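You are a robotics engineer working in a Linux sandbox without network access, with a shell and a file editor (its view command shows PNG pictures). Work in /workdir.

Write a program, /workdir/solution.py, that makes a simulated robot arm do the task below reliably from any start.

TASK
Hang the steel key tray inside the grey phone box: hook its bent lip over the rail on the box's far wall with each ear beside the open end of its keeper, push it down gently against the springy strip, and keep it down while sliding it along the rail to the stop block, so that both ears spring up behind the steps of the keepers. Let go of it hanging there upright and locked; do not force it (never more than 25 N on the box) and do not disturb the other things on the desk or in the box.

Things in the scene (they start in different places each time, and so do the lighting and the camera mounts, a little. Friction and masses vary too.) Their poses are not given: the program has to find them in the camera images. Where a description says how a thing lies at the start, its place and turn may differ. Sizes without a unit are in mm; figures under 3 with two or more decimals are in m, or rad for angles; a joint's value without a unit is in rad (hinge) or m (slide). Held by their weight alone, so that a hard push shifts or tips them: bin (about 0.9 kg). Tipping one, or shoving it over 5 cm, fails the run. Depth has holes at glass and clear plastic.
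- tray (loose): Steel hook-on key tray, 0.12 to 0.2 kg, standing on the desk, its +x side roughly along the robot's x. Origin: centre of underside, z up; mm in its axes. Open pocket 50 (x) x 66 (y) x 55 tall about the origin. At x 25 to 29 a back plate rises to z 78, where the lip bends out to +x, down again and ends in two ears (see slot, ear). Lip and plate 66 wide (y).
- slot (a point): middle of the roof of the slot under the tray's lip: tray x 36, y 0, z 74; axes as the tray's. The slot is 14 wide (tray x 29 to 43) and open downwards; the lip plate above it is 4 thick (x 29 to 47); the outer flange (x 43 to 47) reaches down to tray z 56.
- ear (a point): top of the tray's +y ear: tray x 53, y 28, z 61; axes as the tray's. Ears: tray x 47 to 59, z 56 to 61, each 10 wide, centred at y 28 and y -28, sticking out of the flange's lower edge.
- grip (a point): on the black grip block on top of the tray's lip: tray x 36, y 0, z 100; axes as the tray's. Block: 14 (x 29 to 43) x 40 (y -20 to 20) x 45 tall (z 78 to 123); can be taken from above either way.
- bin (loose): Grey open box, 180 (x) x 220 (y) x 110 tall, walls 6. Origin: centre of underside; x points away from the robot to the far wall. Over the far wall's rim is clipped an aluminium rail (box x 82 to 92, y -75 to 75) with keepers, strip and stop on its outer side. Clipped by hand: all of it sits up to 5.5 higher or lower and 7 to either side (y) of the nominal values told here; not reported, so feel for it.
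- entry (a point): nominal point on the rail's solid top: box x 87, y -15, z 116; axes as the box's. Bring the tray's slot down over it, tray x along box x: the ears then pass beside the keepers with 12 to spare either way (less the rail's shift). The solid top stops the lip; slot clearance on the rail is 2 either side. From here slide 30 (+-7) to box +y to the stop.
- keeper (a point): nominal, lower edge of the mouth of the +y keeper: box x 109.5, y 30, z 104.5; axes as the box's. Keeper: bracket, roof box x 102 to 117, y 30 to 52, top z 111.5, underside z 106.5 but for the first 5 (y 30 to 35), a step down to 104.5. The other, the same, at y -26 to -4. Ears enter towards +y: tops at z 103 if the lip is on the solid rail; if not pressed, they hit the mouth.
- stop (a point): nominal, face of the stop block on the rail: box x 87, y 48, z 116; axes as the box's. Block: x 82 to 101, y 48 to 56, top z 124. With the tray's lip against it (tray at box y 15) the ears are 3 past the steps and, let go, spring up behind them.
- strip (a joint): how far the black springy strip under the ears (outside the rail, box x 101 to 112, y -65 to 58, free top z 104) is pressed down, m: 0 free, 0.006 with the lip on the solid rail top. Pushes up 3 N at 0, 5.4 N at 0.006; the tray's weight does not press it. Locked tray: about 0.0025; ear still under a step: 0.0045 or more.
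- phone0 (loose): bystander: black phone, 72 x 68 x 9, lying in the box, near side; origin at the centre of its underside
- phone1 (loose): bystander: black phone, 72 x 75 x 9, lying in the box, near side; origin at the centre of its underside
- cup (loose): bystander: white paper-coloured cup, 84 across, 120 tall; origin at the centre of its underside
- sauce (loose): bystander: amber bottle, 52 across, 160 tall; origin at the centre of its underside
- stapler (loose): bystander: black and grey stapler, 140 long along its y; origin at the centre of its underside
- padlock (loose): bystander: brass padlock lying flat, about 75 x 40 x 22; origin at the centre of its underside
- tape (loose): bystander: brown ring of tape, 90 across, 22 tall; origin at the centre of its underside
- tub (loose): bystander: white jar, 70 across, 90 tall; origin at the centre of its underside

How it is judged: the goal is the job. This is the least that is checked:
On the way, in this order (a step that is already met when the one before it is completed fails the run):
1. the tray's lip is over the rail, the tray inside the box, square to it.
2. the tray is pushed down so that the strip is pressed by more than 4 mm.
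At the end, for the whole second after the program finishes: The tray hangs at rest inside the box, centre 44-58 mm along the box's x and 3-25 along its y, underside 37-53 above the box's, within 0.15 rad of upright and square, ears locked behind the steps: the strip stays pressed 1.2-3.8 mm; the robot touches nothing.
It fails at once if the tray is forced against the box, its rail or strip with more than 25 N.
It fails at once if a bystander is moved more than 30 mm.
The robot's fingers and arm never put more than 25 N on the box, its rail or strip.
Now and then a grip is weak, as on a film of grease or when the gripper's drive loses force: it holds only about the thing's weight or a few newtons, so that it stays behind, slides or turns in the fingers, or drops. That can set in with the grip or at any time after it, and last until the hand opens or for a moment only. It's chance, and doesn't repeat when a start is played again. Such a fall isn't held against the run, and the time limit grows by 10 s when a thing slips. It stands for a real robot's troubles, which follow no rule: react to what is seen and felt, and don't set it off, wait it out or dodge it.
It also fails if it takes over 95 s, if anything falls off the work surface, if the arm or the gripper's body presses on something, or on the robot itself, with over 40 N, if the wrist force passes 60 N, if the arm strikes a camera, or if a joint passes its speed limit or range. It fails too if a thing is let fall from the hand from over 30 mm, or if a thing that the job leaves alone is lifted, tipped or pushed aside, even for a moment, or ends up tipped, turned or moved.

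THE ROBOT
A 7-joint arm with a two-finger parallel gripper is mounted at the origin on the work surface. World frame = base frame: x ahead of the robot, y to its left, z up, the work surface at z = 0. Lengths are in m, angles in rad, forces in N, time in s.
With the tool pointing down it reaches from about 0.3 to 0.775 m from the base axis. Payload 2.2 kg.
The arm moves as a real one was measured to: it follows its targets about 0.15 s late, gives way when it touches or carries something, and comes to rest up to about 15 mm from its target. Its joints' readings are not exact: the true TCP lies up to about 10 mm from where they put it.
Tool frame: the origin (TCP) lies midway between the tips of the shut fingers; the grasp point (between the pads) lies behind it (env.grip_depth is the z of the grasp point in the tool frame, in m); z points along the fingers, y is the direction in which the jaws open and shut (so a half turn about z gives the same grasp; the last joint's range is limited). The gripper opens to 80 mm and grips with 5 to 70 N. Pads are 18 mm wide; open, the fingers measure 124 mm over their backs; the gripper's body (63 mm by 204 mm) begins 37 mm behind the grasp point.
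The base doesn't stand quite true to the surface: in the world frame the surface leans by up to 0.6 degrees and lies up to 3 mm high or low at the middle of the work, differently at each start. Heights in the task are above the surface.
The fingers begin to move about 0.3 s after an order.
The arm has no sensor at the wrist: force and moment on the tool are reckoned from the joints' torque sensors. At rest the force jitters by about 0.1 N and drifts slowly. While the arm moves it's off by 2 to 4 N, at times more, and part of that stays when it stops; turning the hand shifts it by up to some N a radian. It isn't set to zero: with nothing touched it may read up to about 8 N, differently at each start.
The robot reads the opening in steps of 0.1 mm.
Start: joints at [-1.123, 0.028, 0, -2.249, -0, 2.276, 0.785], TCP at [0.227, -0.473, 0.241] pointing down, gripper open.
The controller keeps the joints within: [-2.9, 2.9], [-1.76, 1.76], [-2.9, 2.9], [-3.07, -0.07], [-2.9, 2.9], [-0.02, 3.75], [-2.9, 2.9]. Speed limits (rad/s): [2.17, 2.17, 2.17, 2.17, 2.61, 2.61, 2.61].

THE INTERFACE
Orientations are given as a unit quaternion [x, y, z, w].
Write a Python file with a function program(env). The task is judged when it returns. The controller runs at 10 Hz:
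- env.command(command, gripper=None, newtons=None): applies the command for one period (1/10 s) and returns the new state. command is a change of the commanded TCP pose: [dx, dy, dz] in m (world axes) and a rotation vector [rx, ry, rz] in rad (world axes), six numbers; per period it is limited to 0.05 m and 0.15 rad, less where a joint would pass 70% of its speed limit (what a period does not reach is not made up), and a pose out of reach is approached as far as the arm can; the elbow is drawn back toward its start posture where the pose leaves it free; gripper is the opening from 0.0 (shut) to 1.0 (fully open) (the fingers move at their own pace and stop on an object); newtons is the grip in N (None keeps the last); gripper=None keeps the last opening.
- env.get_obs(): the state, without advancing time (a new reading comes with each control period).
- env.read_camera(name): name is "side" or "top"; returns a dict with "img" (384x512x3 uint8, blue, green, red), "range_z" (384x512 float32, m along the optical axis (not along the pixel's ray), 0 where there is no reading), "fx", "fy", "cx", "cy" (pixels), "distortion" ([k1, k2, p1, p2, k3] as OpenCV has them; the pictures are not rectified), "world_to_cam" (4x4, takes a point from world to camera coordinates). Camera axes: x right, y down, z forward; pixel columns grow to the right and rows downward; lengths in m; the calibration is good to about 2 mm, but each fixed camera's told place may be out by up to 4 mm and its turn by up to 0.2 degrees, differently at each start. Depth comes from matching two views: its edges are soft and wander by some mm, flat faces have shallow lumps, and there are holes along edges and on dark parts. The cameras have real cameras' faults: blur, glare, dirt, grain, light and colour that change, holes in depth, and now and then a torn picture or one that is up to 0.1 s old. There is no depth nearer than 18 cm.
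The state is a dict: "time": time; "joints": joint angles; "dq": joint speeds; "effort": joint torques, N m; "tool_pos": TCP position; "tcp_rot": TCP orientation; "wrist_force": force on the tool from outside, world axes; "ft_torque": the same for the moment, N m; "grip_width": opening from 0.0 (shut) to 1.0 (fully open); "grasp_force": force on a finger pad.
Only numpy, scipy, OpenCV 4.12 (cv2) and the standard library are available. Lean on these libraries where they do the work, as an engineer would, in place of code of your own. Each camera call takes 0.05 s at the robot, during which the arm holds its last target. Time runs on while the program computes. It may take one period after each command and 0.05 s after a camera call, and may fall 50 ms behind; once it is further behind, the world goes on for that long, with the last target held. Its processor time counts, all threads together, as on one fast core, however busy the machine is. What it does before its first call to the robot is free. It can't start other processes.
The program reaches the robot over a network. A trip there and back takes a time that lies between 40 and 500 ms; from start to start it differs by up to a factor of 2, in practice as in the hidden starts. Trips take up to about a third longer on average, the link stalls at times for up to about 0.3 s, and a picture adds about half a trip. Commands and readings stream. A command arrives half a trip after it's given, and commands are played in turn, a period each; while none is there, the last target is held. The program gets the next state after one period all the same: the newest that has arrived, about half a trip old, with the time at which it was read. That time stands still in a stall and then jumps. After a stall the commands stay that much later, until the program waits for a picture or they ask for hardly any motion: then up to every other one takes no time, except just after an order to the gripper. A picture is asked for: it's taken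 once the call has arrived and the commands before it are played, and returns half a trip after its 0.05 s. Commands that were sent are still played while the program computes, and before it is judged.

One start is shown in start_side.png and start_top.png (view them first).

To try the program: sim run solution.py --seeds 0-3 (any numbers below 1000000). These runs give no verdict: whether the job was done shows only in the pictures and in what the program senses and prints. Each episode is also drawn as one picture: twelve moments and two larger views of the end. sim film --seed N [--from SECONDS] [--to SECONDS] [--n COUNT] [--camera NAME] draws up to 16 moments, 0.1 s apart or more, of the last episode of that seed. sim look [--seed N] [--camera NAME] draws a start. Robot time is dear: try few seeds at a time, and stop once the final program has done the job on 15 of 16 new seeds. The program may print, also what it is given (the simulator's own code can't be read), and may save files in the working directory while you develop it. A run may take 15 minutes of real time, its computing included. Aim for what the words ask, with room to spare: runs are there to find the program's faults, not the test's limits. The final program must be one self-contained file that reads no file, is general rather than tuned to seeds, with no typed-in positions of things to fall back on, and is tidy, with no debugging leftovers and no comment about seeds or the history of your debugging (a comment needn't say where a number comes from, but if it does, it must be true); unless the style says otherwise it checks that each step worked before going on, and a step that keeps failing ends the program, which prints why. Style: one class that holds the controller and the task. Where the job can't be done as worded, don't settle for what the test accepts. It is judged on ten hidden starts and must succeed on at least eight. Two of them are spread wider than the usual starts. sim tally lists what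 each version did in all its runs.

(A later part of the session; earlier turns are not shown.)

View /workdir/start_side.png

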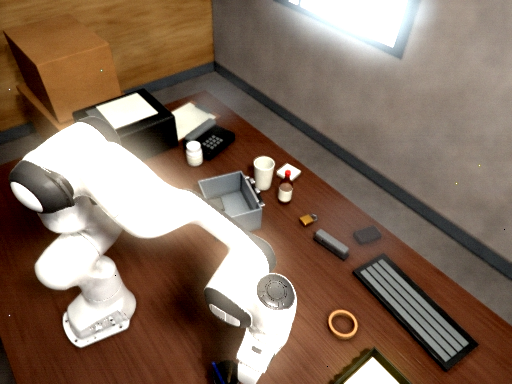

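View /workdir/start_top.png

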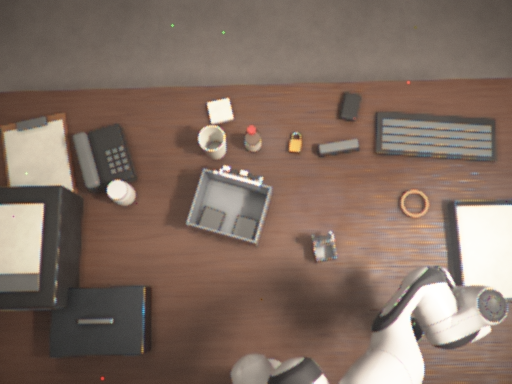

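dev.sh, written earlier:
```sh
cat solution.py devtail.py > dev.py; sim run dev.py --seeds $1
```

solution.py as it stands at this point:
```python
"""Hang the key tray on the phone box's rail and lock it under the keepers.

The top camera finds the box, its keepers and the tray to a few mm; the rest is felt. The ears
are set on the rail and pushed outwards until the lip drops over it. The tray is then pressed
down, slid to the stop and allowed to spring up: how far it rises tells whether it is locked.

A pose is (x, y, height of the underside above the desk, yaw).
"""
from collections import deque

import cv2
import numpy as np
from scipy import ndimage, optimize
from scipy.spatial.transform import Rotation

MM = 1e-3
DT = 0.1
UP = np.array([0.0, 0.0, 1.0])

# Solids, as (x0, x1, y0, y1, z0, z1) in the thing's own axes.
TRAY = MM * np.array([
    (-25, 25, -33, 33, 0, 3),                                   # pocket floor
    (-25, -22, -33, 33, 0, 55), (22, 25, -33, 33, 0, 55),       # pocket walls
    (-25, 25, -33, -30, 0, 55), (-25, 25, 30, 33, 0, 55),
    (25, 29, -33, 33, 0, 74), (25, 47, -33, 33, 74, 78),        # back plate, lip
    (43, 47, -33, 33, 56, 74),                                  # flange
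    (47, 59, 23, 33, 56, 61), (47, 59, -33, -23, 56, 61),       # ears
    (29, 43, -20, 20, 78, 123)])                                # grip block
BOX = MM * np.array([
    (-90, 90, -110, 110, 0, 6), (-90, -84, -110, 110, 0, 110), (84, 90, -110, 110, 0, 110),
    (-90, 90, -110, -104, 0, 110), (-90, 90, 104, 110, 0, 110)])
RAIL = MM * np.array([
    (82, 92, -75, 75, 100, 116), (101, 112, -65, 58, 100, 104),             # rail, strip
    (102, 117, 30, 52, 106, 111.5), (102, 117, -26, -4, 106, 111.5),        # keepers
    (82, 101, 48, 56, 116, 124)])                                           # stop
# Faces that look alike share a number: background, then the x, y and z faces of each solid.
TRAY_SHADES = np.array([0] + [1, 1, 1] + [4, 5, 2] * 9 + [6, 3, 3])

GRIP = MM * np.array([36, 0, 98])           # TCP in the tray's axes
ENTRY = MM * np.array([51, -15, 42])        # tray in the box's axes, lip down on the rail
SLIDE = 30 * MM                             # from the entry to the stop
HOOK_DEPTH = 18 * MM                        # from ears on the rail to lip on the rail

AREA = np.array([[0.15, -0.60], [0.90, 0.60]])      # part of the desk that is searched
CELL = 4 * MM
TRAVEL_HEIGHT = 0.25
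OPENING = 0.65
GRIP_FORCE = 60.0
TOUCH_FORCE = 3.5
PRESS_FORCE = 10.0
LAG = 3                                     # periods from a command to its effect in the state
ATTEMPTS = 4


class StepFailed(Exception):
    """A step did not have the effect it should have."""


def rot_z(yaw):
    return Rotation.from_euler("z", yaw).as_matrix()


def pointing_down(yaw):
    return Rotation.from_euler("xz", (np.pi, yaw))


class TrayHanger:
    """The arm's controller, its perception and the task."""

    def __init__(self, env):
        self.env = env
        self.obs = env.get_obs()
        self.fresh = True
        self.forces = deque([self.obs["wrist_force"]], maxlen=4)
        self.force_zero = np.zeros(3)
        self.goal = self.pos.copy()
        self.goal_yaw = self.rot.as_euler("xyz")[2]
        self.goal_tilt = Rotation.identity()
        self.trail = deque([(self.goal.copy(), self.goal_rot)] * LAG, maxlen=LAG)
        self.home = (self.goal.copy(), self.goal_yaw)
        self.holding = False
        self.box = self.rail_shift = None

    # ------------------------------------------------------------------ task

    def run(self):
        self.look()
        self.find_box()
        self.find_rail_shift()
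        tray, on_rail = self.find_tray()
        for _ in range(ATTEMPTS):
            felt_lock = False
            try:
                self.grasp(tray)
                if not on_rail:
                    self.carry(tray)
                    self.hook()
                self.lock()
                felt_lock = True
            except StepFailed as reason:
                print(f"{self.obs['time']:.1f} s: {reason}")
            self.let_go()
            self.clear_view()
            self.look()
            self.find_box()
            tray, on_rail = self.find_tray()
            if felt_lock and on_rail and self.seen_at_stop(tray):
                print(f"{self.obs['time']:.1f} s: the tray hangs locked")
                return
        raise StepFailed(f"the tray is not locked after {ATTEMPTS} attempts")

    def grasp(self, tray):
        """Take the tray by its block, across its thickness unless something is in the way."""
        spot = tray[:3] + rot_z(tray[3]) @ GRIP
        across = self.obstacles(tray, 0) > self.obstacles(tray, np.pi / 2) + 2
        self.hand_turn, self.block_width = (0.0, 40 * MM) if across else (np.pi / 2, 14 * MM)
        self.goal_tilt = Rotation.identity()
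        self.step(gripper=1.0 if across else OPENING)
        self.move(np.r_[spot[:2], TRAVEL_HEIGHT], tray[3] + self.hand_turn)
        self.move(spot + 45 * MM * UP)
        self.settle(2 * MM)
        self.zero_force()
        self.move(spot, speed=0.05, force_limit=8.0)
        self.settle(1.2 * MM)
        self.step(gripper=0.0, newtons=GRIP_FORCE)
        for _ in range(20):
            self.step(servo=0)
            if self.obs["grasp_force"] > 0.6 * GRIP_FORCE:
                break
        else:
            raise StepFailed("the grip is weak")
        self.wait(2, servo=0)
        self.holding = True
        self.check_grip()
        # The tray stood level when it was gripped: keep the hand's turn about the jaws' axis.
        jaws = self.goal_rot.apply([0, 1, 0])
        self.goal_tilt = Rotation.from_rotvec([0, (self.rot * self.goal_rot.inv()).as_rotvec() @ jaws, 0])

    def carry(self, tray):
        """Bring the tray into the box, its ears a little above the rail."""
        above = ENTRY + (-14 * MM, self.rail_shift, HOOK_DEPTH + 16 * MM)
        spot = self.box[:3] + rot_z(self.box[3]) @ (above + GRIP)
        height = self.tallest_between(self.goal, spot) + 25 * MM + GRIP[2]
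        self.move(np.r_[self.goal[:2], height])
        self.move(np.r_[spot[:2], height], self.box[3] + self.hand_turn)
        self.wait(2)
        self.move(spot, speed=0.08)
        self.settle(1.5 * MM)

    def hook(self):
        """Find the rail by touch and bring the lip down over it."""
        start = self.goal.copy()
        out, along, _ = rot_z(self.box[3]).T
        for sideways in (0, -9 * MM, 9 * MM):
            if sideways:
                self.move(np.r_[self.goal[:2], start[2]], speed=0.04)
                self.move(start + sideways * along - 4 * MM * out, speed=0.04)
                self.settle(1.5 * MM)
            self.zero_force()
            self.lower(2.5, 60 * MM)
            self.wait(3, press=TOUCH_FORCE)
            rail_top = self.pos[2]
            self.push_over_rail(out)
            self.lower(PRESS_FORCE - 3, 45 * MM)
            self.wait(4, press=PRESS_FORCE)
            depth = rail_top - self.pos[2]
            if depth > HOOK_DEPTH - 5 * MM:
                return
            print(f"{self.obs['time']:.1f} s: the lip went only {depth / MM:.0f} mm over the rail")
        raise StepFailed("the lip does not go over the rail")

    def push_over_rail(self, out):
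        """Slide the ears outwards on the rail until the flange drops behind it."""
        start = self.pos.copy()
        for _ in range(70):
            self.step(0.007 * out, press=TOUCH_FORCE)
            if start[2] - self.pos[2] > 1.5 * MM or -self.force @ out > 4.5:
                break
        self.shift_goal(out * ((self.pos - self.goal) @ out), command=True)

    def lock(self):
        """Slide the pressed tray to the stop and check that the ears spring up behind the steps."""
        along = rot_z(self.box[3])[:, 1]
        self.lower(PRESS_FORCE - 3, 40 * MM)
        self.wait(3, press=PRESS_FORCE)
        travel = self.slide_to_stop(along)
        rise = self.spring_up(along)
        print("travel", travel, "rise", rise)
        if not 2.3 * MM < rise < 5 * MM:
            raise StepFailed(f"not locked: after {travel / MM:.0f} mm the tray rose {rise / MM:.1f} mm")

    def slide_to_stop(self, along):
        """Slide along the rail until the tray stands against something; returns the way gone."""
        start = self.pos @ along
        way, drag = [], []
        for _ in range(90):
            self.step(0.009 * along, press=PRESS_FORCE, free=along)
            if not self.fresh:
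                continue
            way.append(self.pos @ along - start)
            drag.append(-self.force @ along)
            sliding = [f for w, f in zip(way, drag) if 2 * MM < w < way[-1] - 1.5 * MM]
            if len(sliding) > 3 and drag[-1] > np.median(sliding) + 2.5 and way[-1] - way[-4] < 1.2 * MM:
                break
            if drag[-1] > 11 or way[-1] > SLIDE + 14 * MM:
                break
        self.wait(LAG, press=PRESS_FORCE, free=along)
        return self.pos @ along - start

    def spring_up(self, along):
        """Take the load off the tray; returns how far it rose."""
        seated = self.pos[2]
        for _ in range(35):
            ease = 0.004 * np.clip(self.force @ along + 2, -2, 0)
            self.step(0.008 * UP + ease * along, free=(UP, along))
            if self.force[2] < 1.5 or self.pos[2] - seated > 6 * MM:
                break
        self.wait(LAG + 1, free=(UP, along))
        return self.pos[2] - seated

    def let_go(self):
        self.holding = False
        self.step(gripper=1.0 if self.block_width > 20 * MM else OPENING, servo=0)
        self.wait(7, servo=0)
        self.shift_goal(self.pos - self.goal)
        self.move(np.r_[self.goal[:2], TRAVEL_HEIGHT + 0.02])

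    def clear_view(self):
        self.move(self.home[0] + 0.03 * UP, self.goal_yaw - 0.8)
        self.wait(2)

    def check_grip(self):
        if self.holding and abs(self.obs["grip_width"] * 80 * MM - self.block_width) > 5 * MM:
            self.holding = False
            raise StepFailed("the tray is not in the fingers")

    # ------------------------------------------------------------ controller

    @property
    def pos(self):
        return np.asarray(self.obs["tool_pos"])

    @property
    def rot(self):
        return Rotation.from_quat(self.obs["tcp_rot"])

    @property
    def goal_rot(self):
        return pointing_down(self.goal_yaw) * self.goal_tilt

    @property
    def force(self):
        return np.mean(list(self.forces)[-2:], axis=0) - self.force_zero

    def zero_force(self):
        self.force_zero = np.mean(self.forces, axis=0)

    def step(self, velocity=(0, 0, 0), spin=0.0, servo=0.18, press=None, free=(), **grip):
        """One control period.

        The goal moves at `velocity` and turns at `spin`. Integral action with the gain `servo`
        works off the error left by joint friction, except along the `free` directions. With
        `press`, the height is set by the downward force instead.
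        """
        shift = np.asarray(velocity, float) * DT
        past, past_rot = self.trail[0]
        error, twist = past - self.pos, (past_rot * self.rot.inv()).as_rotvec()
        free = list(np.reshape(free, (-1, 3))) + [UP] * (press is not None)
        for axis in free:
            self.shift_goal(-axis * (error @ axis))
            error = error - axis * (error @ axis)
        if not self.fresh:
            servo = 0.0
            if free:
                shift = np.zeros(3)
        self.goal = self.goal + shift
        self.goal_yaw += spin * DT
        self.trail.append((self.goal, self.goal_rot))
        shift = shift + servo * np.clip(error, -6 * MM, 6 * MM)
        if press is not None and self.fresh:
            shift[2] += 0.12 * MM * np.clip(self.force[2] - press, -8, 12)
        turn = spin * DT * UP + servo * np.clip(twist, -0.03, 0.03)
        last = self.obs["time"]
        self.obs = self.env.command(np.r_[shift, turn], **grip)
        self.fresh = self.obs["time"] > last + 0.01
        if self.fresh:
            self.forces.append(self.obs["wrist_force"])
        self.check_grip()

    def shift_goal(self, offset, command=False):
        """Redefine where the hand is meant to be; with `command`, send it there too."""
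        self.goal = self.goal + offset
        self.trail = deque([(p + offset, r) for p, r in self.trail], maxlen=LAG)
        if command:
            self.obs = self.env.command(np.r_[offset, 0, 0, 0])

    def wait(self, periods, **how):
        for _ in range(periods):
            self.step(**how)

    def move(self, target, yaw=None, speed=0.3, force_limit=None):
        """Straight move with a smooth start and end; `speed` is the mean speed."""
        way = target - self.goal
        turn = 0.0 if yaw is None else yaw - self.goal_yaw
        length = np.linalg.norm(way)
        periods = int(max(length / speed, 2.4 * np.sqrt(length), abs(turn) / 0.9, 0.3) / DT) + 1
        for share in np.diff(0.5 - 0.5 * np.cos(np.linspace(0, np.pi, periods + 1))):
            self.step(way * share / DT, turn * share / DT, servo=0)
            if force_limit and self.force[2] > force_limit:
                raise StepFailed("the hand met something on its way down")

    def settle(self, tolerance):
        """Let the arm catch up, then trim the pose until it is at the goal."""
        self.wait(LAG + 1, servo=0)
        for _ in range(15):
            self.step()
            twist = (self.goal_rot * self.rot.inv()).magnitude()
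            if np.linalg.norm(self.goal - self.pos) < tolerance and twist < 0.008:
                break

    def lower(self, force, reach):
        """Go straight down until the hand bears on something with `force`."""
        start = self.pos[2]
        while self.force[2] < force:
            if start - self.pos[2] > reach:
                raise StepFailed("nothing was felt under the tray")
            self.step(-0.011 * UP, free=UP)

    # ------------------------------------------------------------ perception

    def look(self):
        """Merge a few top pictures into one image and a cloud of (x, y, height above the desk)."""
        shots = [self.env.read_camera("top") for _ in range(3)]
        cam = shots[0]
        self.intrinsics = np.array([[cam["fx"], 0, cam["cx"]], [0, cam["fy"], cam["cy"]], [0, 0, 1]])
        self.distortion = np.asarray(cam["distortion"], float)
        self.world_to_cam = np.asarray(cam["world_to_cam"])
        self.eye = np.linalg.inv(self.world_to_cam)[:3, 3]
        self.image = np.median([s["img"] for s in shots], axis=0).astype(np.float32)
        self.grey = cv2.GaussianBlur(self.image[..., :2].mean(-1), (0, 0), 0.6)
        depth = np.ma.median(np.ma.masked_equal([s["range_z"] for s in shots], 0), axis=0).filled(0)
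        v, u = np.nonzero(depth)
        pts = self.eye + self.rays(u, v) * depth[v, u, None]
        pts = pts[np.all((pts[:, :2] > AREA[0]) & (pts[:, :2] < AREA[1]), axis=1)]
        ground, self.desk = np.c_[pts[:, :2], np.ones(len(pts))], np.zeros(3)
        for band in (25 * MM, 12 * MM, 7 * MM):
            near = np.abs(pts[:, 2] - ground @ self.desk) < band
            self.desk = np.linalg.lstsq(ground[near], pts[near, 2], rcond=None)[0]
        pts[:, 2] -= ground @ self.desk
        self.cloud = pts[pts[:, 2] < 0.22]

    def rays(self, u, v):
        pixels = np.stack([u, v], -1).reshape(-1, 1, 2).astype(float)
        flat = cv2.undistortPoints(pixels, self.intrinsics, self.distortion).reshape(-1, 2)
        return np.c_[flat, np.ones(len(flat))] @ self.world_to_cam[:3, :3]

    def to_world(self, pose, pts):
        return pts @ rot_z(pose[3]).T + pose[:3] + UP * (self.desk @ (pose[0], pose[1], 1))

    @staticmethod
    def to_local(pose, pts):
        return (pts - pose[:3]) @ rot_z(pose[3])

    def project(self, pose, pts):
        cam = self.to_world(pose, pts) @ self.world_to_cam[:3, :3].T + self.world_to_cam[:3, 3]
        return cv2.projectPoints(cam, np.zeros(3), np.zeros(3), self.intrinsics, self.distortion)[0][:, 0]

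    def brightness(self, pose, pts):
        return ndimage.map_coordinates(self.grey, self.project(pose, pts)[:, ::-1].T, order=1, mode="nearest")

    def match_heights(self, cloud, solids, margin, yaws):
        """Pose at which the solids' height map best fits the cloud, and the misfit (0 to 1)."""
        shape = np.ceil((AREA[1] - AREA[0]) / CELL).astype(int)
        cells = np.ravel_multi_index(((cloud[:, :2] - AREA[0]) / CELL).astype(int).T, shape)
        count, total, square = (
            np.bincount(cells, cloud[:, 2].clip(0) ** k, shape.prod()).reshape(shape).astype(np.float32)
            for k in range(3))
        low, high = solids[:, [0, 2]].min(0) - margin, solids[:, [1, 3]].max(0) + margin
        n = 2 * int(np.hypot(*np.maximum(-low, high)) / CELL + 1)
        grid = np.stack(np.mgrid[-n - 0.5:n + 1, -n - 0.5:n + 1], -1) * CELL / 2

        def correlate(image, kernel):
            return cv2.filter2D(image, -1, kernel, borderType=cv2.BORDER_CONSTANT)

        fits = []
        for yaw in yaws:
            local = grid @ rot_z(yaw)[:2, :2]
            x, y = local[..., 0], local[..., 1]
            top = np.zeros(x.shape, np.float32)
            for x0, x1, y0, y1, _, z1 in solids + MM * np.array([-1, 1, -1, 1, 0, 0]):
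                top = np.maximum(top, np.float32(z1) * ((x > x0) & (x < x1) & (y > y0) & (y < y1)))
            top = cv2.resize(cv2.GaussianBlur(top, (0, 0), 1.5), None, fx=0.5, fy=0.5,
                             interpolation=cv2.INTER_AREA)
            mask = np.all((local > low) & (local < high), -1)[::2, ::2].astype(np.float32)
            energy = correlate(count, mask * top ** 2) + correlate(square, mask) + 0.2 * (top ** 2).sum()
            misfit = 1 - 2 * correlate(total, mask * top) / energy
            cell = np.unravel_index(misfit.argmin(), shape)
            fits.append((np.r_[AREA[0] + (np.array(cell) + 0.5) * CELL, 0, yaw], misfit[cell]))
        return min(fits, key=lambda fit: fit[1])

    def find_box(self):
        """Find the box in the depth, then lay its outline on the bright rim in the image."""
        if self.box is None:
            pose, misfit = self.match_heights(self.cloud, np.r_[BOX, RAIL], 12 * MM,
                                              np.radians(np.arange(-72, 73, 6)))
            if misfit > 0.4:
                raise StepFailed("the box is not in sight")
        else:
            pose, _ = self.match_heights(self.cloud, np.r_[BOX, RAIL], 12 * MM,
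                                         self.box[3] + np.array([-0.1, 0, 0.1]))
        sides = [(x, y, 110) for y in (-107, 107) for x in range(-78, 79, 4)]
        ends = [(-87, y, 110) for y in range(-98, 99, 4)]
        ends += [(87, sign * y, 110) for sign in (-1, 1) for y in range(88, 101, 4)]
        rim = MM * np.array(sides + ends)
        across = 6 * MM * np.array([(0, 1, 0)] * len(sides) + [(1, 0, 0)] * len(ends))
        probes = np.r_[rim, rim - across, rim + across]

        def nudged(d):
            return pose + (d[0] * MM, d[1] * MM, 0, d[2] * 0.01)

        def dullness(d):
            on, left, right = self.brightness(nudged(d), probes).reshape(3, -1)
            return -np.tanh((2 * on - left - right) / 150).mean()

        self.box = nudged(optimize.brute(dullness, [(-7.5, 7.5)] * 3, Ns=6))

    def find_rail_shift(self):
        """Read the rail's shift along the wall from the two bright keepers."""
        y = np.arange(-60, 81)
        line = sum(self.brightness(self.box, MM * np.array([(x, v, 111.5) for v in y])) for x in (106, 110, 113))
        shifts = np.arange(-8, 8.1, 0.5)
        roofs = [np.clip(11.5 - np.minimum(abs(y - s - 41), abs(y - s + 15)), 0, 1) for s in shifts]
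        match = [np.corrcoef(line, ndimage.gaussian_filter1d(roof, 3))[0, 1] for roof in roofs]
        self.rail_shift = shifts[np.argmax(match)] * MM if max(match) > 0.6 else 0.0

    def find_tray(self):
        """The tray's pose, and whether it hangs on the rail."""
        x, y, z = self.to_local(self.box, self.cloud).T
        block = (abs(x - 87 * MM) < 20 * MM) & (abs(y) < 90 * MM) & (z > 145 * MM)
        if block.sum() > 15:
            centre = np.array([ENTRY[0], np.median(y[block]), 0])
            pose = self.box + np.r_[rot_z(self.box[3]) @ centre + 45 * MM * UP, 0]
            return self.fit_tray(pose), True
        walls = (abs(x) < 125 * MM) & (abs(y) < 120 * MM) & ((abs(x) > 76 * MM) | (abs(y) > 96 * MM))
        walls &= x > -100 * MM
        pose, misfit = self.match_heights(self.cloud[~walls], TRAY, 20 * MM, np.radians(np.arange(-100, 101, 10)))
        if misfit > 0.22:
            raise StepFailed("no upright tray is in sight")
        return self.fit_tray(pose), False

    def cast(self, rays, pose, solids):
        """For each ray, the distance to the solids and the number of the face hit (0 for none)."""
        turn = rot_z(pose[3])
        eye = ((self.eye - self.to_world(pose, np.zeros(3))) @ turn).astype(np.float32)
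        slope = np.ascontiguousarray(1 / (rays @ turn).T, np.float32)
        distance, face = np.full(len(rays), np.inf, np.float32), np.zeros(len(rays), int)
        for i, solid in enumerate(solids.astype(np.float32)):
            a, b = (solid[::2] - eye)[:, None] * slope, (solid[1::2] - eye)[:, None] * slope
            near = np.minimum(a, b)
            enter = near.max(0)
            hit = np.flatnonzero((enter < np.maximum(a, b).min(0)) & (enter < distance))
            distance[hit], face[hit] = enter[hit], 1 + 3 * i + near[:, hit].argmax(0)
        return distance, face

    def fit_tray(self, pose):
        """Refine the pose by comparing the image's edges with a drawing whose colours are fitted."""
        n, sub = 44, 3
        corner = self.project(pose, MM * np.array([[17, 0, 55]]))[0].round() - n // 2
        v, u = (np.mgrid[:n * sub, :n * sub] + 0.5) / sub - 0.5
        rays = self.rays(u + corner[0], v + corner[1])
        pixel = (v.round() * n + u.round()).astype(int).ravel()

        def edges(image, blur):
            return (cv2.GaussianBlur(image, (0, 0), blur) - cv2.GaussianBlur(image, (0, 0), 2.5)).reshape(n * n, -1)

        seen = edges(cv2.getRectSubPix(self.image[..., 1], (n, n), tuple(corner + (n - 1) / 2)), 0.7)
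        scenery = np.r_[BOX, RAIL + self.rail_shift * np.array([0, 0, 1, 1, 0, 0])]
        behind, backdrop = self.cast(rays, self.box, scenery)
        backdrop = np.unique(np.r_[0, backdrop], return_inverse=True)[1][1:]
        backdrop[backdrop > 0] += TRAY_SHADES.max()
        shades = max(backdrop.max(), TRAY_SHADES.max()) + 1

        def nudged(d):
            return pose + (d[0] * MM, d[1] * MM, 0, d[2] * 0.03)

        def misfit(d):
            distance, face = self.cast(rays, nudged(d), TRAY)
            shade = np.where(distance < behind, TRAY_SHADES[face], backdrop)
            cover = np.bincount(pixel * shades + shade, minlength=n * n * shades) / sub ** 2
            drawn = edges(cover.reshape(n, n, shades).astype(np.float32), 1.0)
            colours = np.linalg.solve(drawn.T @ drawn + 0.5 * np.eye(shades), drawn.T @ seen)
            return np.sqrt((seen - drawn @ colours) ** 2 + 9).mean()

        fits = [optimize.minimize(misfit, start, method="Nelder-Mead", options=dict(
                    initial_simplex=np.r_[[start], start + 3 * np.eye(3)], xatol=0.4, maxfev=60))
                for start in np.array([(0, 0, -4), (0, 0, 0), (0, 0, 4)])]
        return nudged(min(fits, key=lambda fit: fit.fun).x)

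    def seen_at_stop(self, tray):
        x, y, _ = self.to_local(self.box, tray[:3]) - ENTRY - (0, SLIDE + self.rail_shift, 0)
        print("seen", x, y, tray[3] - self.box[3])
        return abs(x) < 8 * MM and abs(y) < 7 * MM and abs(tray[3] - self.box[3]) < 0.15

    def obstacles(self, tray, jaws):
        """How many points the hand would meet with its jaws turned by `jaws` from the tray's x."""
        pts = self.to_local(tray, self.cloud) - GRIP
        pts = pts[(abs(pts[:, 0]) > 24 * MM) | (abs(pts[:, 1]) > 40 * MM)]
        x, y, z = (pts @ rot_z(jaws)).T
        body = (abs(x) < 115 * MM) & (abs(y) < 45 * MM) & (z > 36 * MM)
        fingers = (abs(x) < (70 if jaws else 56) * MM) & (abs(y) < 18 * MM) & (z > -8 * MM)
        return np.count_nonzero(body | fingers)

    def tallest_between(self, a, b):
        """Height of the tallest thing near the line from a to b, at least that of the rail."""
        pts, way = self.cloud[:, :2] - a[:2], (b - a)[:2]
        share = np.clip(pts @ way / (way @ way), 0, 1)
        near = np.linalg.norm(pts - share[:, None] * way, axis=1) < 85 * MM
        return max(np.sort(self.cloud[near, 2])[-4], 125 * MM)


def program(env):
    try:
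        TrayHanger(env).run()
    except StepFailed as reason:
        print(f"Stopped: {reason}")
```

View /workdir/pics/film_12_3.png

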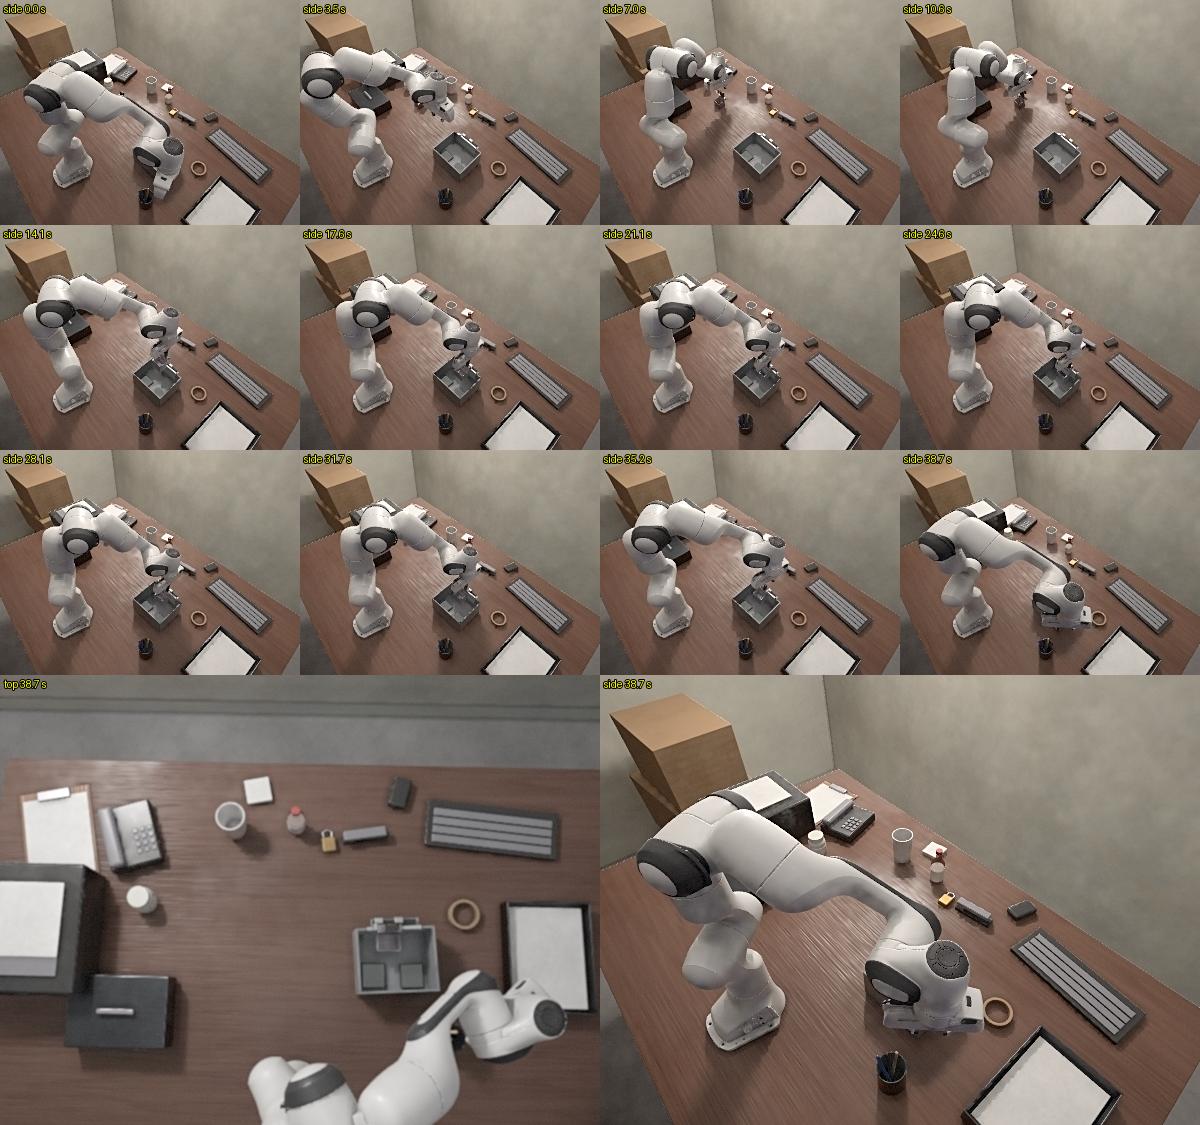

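```bash
cd /workdir; python3 - <<'E'
s=open('solution.py').read()
def rep(a,b,new):
    global s
    i=s.index(a);j=s.index(b,i);s=s[:i]+new+s[j:]
def sub(a,b):
    global s
    assert a in s,a
    s=s.replace(a,b)
rep("    def run(self):","    def grasp(",'''    def run(self):
        tray, on_rail = self.first_look()
        for _ in range(ATTEMPTS):
            felt_lock = False
            try:
                self.grasp(tray, on_rail)
                if on_rail:
                    self.lock(self.way_to_stop(tray))
                else:
                    self.carry()
                    self.lock(SLIDE - self.hook())
                felt_lock = True
            except StepFailed as reason:
                self.report(reason)
            self.let_go()
            self.park()
            tray, on_rail = self.survey()
            if felt_lock and on_rail and self.seen_at_stop(tray):
                self.report("the tray hangs locked")
                return
        raise StepFailed(f"the tray is not locked after {ATTEMPTS} attempts")

    def report(self, news):
        print(f"{self.obs['time']:.1f} s: {news}")

    def first_look(self):
        """Survey the desk, a second time with the arm out of the way if it hides anything."""
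        try:
            tray, on_rail = self.survey()
            if not (self.hidden(self.box, BOX) or self.hidden(tray, TRAY)):
                return tray, on_rail
        except StepFailed as reason:
            self.report(reason)
        self.box = None
        self.park()
        return self.survey()

    def survey(self):
        first = self.box is None
        self.look()
        self.find_box()
        if first:
            self.find_rail_shift()
        return self.find_tray()

''')
sub("def grasp(self, tray):","def grasp(self, tray, on_rail):")
sub("        spot = tray[:3] + rot_z(tray[3]) @ GRIP\n","""        if on_rail:
            seat = ENTRY + (0, self.rail_shift + SLIDE - self.way_to_stop(tray), 4 * MM) + self.seat_error
            tray = np.r_[self.box[:3] + rot_z(self.box[3]) @ seat, self.box[3]]
        spot = tray[:3] + rot_z(tray[3]) @ GRIP
""")
sub("self.move(np.r_[spot[:2], TRAVEL_HEIGHT], tray[3] + self.hand_turn)","self.move(np.r_[spot[:2], TRAVEL_HEIGHT], tray[3] + self.hand_turn, swing=True)")
sub("        self.settle(2 * MM)\n        self.zero_force()","        self.settle(3 * MM)\n        self.zero_force()")
sub("self.settle(1.2 * MM)","self.settle(1.5 * MM)")
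sub("def carry(self, tray):","def carry(self):")
sub('''"""Find the rail by touch and bring the lip down over it."""''','''"""Find the rail by touch and bring the lip down over it; returns the offset along it."""''')
sub("""            self.lower(PRESS_FORCE - 3, 45 * MM)
            self.wait(4, press=PRESS_FORCE)
            depth = rail_top - self.pos[2]
            if depth > HOOK_DEPTH - 5 * MM:
                return
            print(f"{self.obs['time']:.1f} s: the lip went only {depth / MM:.0f} mm over the rail")
""","""            self.seat()
            depth = rail_top - self.pos[2]
            print("depth",depth)
            if depth > HOOK_DEPTH - 4 * MM:
                self.seat_error = (self.to_local(self.box, self.pos) - GRIP - ENTRY) * (1, 0, 1)
                return sideways
            self.report(f"the lip went only {depth / MM:.0f} mm over the rail")
""")
rep("        self.shift_goal(out * ((self.pos","    def check_grip",'''        else:
            return
        # The flange has only just cleared the rail; if the back plate has met it, go the other way.
        centring = -2 * MM if -self.force @ out > 4.5 else 1.5 * MM
        self.shift_goal(out * ((self.pos - self.goal) @ out + centring))

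    def seat(self):
        """Press the strip down until the lip bears on the rail."""
        self.lower(PRESS_FORCE - 1.5, 45 * MM)
        self.wait(4, press=PRESS_FORCE)

    def lock(self, expected):
        """Slide the tray to the stop, `expected` away, and check that the ears spring up there."""
        along = rot_z(self.box[3])[:, 1]
        stop = self.pos @ along + expected
        for retry in (False, True):
            if self.force[2] < PRESS_FORCE - 2:
                self.seat()
            if retry or expected < 22 * MM:
                self.back_off(along)
            self.slide_to_stop(along, stop)
            short = stop - self.pos @ along
            rise = self.spring_up(along)
            print("short", short, "rise", rise)
            if 2.6 * MM < rise < 5.2 * MM and short < 16 * MM:
                return
            self.report(f"{short / MM:.0f} mm short of the expected stop, the tray rose {rise / MM:.1f} mm")
        raise StepFailed("the ears did not spring up behind the steps")

    def back_off(self, along):
        """Slide back a little, so that whatever is ahead is met while moving."""
        start = self.pos @ along
        for _ in range(25):
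            self.step(-0.012 * along, press=PRESS_FORCE, free=along)
            if start - self.pos @ along > 3 * MM:
                break
        self.wait(LAG, press=PRESS_FORCE, free=along)

    def slide_to_stop(self, along, stop):
        """Slide along the rail until the tray stalls against something, at most a little past `stop`."""
        start = self.pos @ along
        times, way, drag = [], [], []
        for _ in range(130):
            speed = 0.006 if stop - self.pos @ along < 12 * MM else 0.01
            self.step(speed * along, press=PRESS_FORCE, free=along)
            if not self.fresh:
                continue
            times.append(self.obs["time"])
            way.append(self.pos @ along - start)
            drag.append(-self.force @ along)
            if drag[-1] > 11 or start + way[-1] > stop + 13 * MM:
                break
            if way[-1] > 3 * MM and len(way) > 6:
                stalled = way[-1] - np.interp(times[-1] - 0.3, times, way) < 0.1 * speed
                sliding = np.median([f for w, f in zip(way, drag) if w > way[-1] - 4 * MM][:4])
                if stalled and drag[-1] > sliding + 0.8:
                    break
        self.step(-0.06 * along, press=PRESS_FORCE, free=along)       # take the strain off the box
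        self.wait(LAG, press=PRESS_FORCE, free=along)

    def spring_up(self, along):
        """Let the strip lift the tray until the keepers take its push; returns the rise."""
        seated, limit, rising = self.pos[2], 0.0, False
        for _ in range(45):
            self.step((0.005 if rising else 0.01) * UP, free=(UP, along))
            rise = self.pos[2] - seated
            if rise > 1 * MM and not rising:
                limit, rising = self.force[2] - 2.6, True
            if self.force[2] < limit or rise > 6 * MM:
                break
        self.wait(LAG, free=(UP, along))
        return self.pos[2] - seated

    def let_go(self):
        self.holding = False
        self.step(gripper=1.0 if self.block_width > 20 * MM else OPENING, servo=0)
        self.wait(7, servo=0)
        self.move(np.r_[self.goal[:2], max(self.goal[2], TRAVEL_HEIGHT) + 20 * MM])

    def park(self):
        """Swing the arm out of the camera's way, somewhat beyond where it started."""
        self.move(rot_z(-0.3) @ self.home + 40 * MM * UP, -0.3, speed=0.4, swing=True)
        self.wait(1, servo=0)

''')
sub("self.home = (self.goal.copy(), self.goal_yaw)","self.home = self.goal.copy()")
sub("        self.box = self.rail_shift = None\n","""        self.box = self.rail_shift = None
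        self.seat_error = np.zeros(3)       # where the rail was felt less where it was seen
""")
sub("+ servo * np.clip(twist","+ 0.6 * servo * np.clip(twist")
rep("    def shift_goal(","    def wait(",'''    def shift_goal(self, offset):
        """Redefine where the hand is meant to be, without commanding the change."""
        self.goal = self.goal + offset
        self.trail = deque([(p + offset, r) for p, r in self.trail], maxlen=LAG)

''')
rep("    def move(","    def settle(",'''    def move(self, target, yaw=None, speed=0.3, swing=False, force_limit=None):
        """Move smoothly at a mean `speed`, in a straight line or swinging round the base."""
        start = self.goal
        turn = 0.0 if yaw is None else yaw - self.goal_yaw
        arc = np.arctan2(target[1], target[0]) - np.arctan2(start[1], start[0]) if swing else 0.0
        way = rot_z(-arc) @ target - start
        length = np.linalg.norm(target - start)
        periods = int(max(length / speed, 2.4 * np.sqrt(length), abs(turn) / 0.9, abs(arc) / 0.7, 0.3) / DT) + 1
        shares = 0.5 - 0.5 * np.cos(np.linspace(0, np.pi, periods + 1))
        for before, share in zip(shares, shares[1:]):
            point = rot_z(arc * share) @ (start + way * share)
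            self.step((point - self.goal) / DT, turn * (share - before) / DT, servo=0)
            if force_limit and self.force[2] > force_limit:
                raise StepFailed("the hand met something on its way down")

''')
sub("twist < 0.008","twist < 0.012")
sub("self.step(-0.011 * UP, free=UP)","self.step((-0.011 if self.force[2] < 3 else -0.007) * UP, free=UP)")
sub("""        pts = pts[np.all((pts[:, :2] > AREA[0])""","""        self.arm_mask = np.zeros(depth.shape, np.uint8)
        self.arm_mask[v, u] = pts[:, 2] > 0.25
        self.arm_mask = cv2.dilate(cv2.erode(self.arm_mask, None), None, iterations=4)
        pts = pts[np.all((pts[:, :2] > AREA[0])""")
rep("    def seen_at_stop","    def obstacles",'''    def hidden(self, pose, solids):
        """Whether the arm covers an upper corner of the solids in the image."""
        corners = np.concatenate([solids[:, [i, j, 5]] for i in (0, 1) for j in (2, 3)])
        pixels = self.project(pose, corners)[:, ::-1].T
        return ndimage.map_coordinates(self.arm_mask, pixels, order=0).any()

    def way_to_stop(self, tray):
        return ENTRY[1] + SLIDE + self.rail_shift - self.to_local(self.box, tray[:3])[1]

    def seen_at_stop(self, tray):
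        across = self.to_local(self.box, tray[:3])[0] - ENTRY[0]
        print("seen", across, self.way_to_stop(tray), tray[3] - self.box[3])
        return abs(across) < 8 * MM and abs(self.way_to_stop(tray)) < 7 * MM and abs(tray[3] - self.box[3]) < 0.15

''')
sub("PRESS_FORCE = 10.0","PRESS_FORCE = 9.0")
open('solution.py','w').write(s)
E
sh dev.sh 0-5
```

```text
seed 0: ran (39.84 s, 1.42 s of it while the program computed)
  peaks (forces smoothed over 0.04 s; joint_speed as a share of its limit): {'wrist_N': 12.21, 'joint_speed': 0.44}
  printed:
    depth 0.018142460237624086
    short -0.004587236553372398 rise 0.0035336837332357596
    seen -0.0008609078001464987 -0.00018295262069563042 -0.04540701993044838
    37.0 s: the tray hangs locked
    data/r_5196.pkl box [ 0.402  0.138  0.    -0.293] shift 0.006 moved [0.1 0.8 0.  0.4]
seed 1: stopped at 54.93 s: the arm or the gripper's body pressed on something with over 40 N (gripper body/arm wrist3 on sauce_c3) (54.93 s, 1.14 s of it while the program computed)
  peaks (forces smoothed over 0.04 s; joint_speed as a share of its limit): {'wrist_N': 29.52, 'joint_speed': 0.5}
  printed:
    depth 0.004633482653940008
    22.8 s: the lip went only 5 mm over the rail
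    depth 0.005222657771287886
    31.6 s: the lip went only 5 mm over the rail
    depth 0.006293806845936972
    38.8 s: the lip went only 6 mm over the rail
    38.8 s: the lip does not go over the rail
    data/r_5338.pkl box [ 0.404 -0.125  0.     0.268] shift -0.0005 moved [-13.6  -4.6   0.   -2.8]
seed 2: ran (38.94 s, 1.99 s of it while the program computed)
  peaks (forces smoothed over 0.04 s; joint_speed as a share of its limit): {'wrist_N': 9.84, 'joint_speed': 0.32}
  printed:
    depth 0.01802903482417817
    short -0.0033422196181461805 rise 0.0039969831626683605
    seen -0.001305781861219664 -0.00018263373215014408 0.010076572540656442
    36.3 s: the tray hangs locked
    data/r_2701.pkl box [ 0.473  0.275  0.    -0.244] shift 0.0025 moved [ 0. -0.  0. -0.]
seed 3: ran (40.2 s, 1.91 s of it while the program computed)
  peaks (forces smoothed over 0.04 s; joint_speed as a share of its limit): {'wrist_N': 15.55, 'joint_speed': 0.65}
  printed:
    depth 0.017851278774804386
    short 0.005882517784931207 rise 0.003437260813556442
    seen 0.0006072106102605057 0.004025621915331217 0.01890528116710457
    37.6 s: the tray hangs locked
    data/r_5394.pkl box [ 0.361 -0.278  0.     0.045] shift 0.004 moved [ 0. -0.  0.  0.]
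seed 4: ran (42.04 s, 1.18 s of it while the program computed)
  peaks (forces smoothed over 0.04 s; joint_speed as a share of its limit): {'wrist_N': 12.79, 'joint_speed': 0.41}
  printed:
    depth 0.01821986089270089
    short -0.005969571922576966 rise 0.0036929690701600626
    seen 0.0011601515003657609 -0.0021701693956401383 -0.009904372959681829
    39.2 s: the tray hangs locked
    data/r_0100.pkl box [ 0.495  0.257  0.    -0.257] shift 0.0025 moved [-0.1  0.6  0.   0.3]
seed 5: ran (37.51 s, 1.12 s of it while the program computed)
  peaks (forces smoothed over 0.04 s; joint_speed as a share of its limit): {'wrist_N': 13.16, 'joint_speed': 0.48}
  printed:
    depth 0.01809931904869541
    short 0.00886904989623831 rise 0.0030125984006032502
    seen -0.0015516970900953733 0.0017076742657216818 -0.00487959303287136
    34.9 s: the tray hangs locked
    data/r_6066.pkl box [ 0.438 -0.106  0.    -0.133] shift -0.002 moved [0.9 1.9 0.  0.4]
seed 0 drawn, picture: /workdir/pics/film_18_0.png
seed 1 drawn, picture: /workdir/pics/film_18_1.png
seed 2 drawn, picture: /workdir/pics/film_18_2.png
seed 3 drawn, picture: /workdir/pics/film_18_3.png
seed 4 drawn, picture: /workdir/pics/film_18_4.png
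seed 5 drawn, picture: /workdir/pics/film_18_5.png
6 run
```

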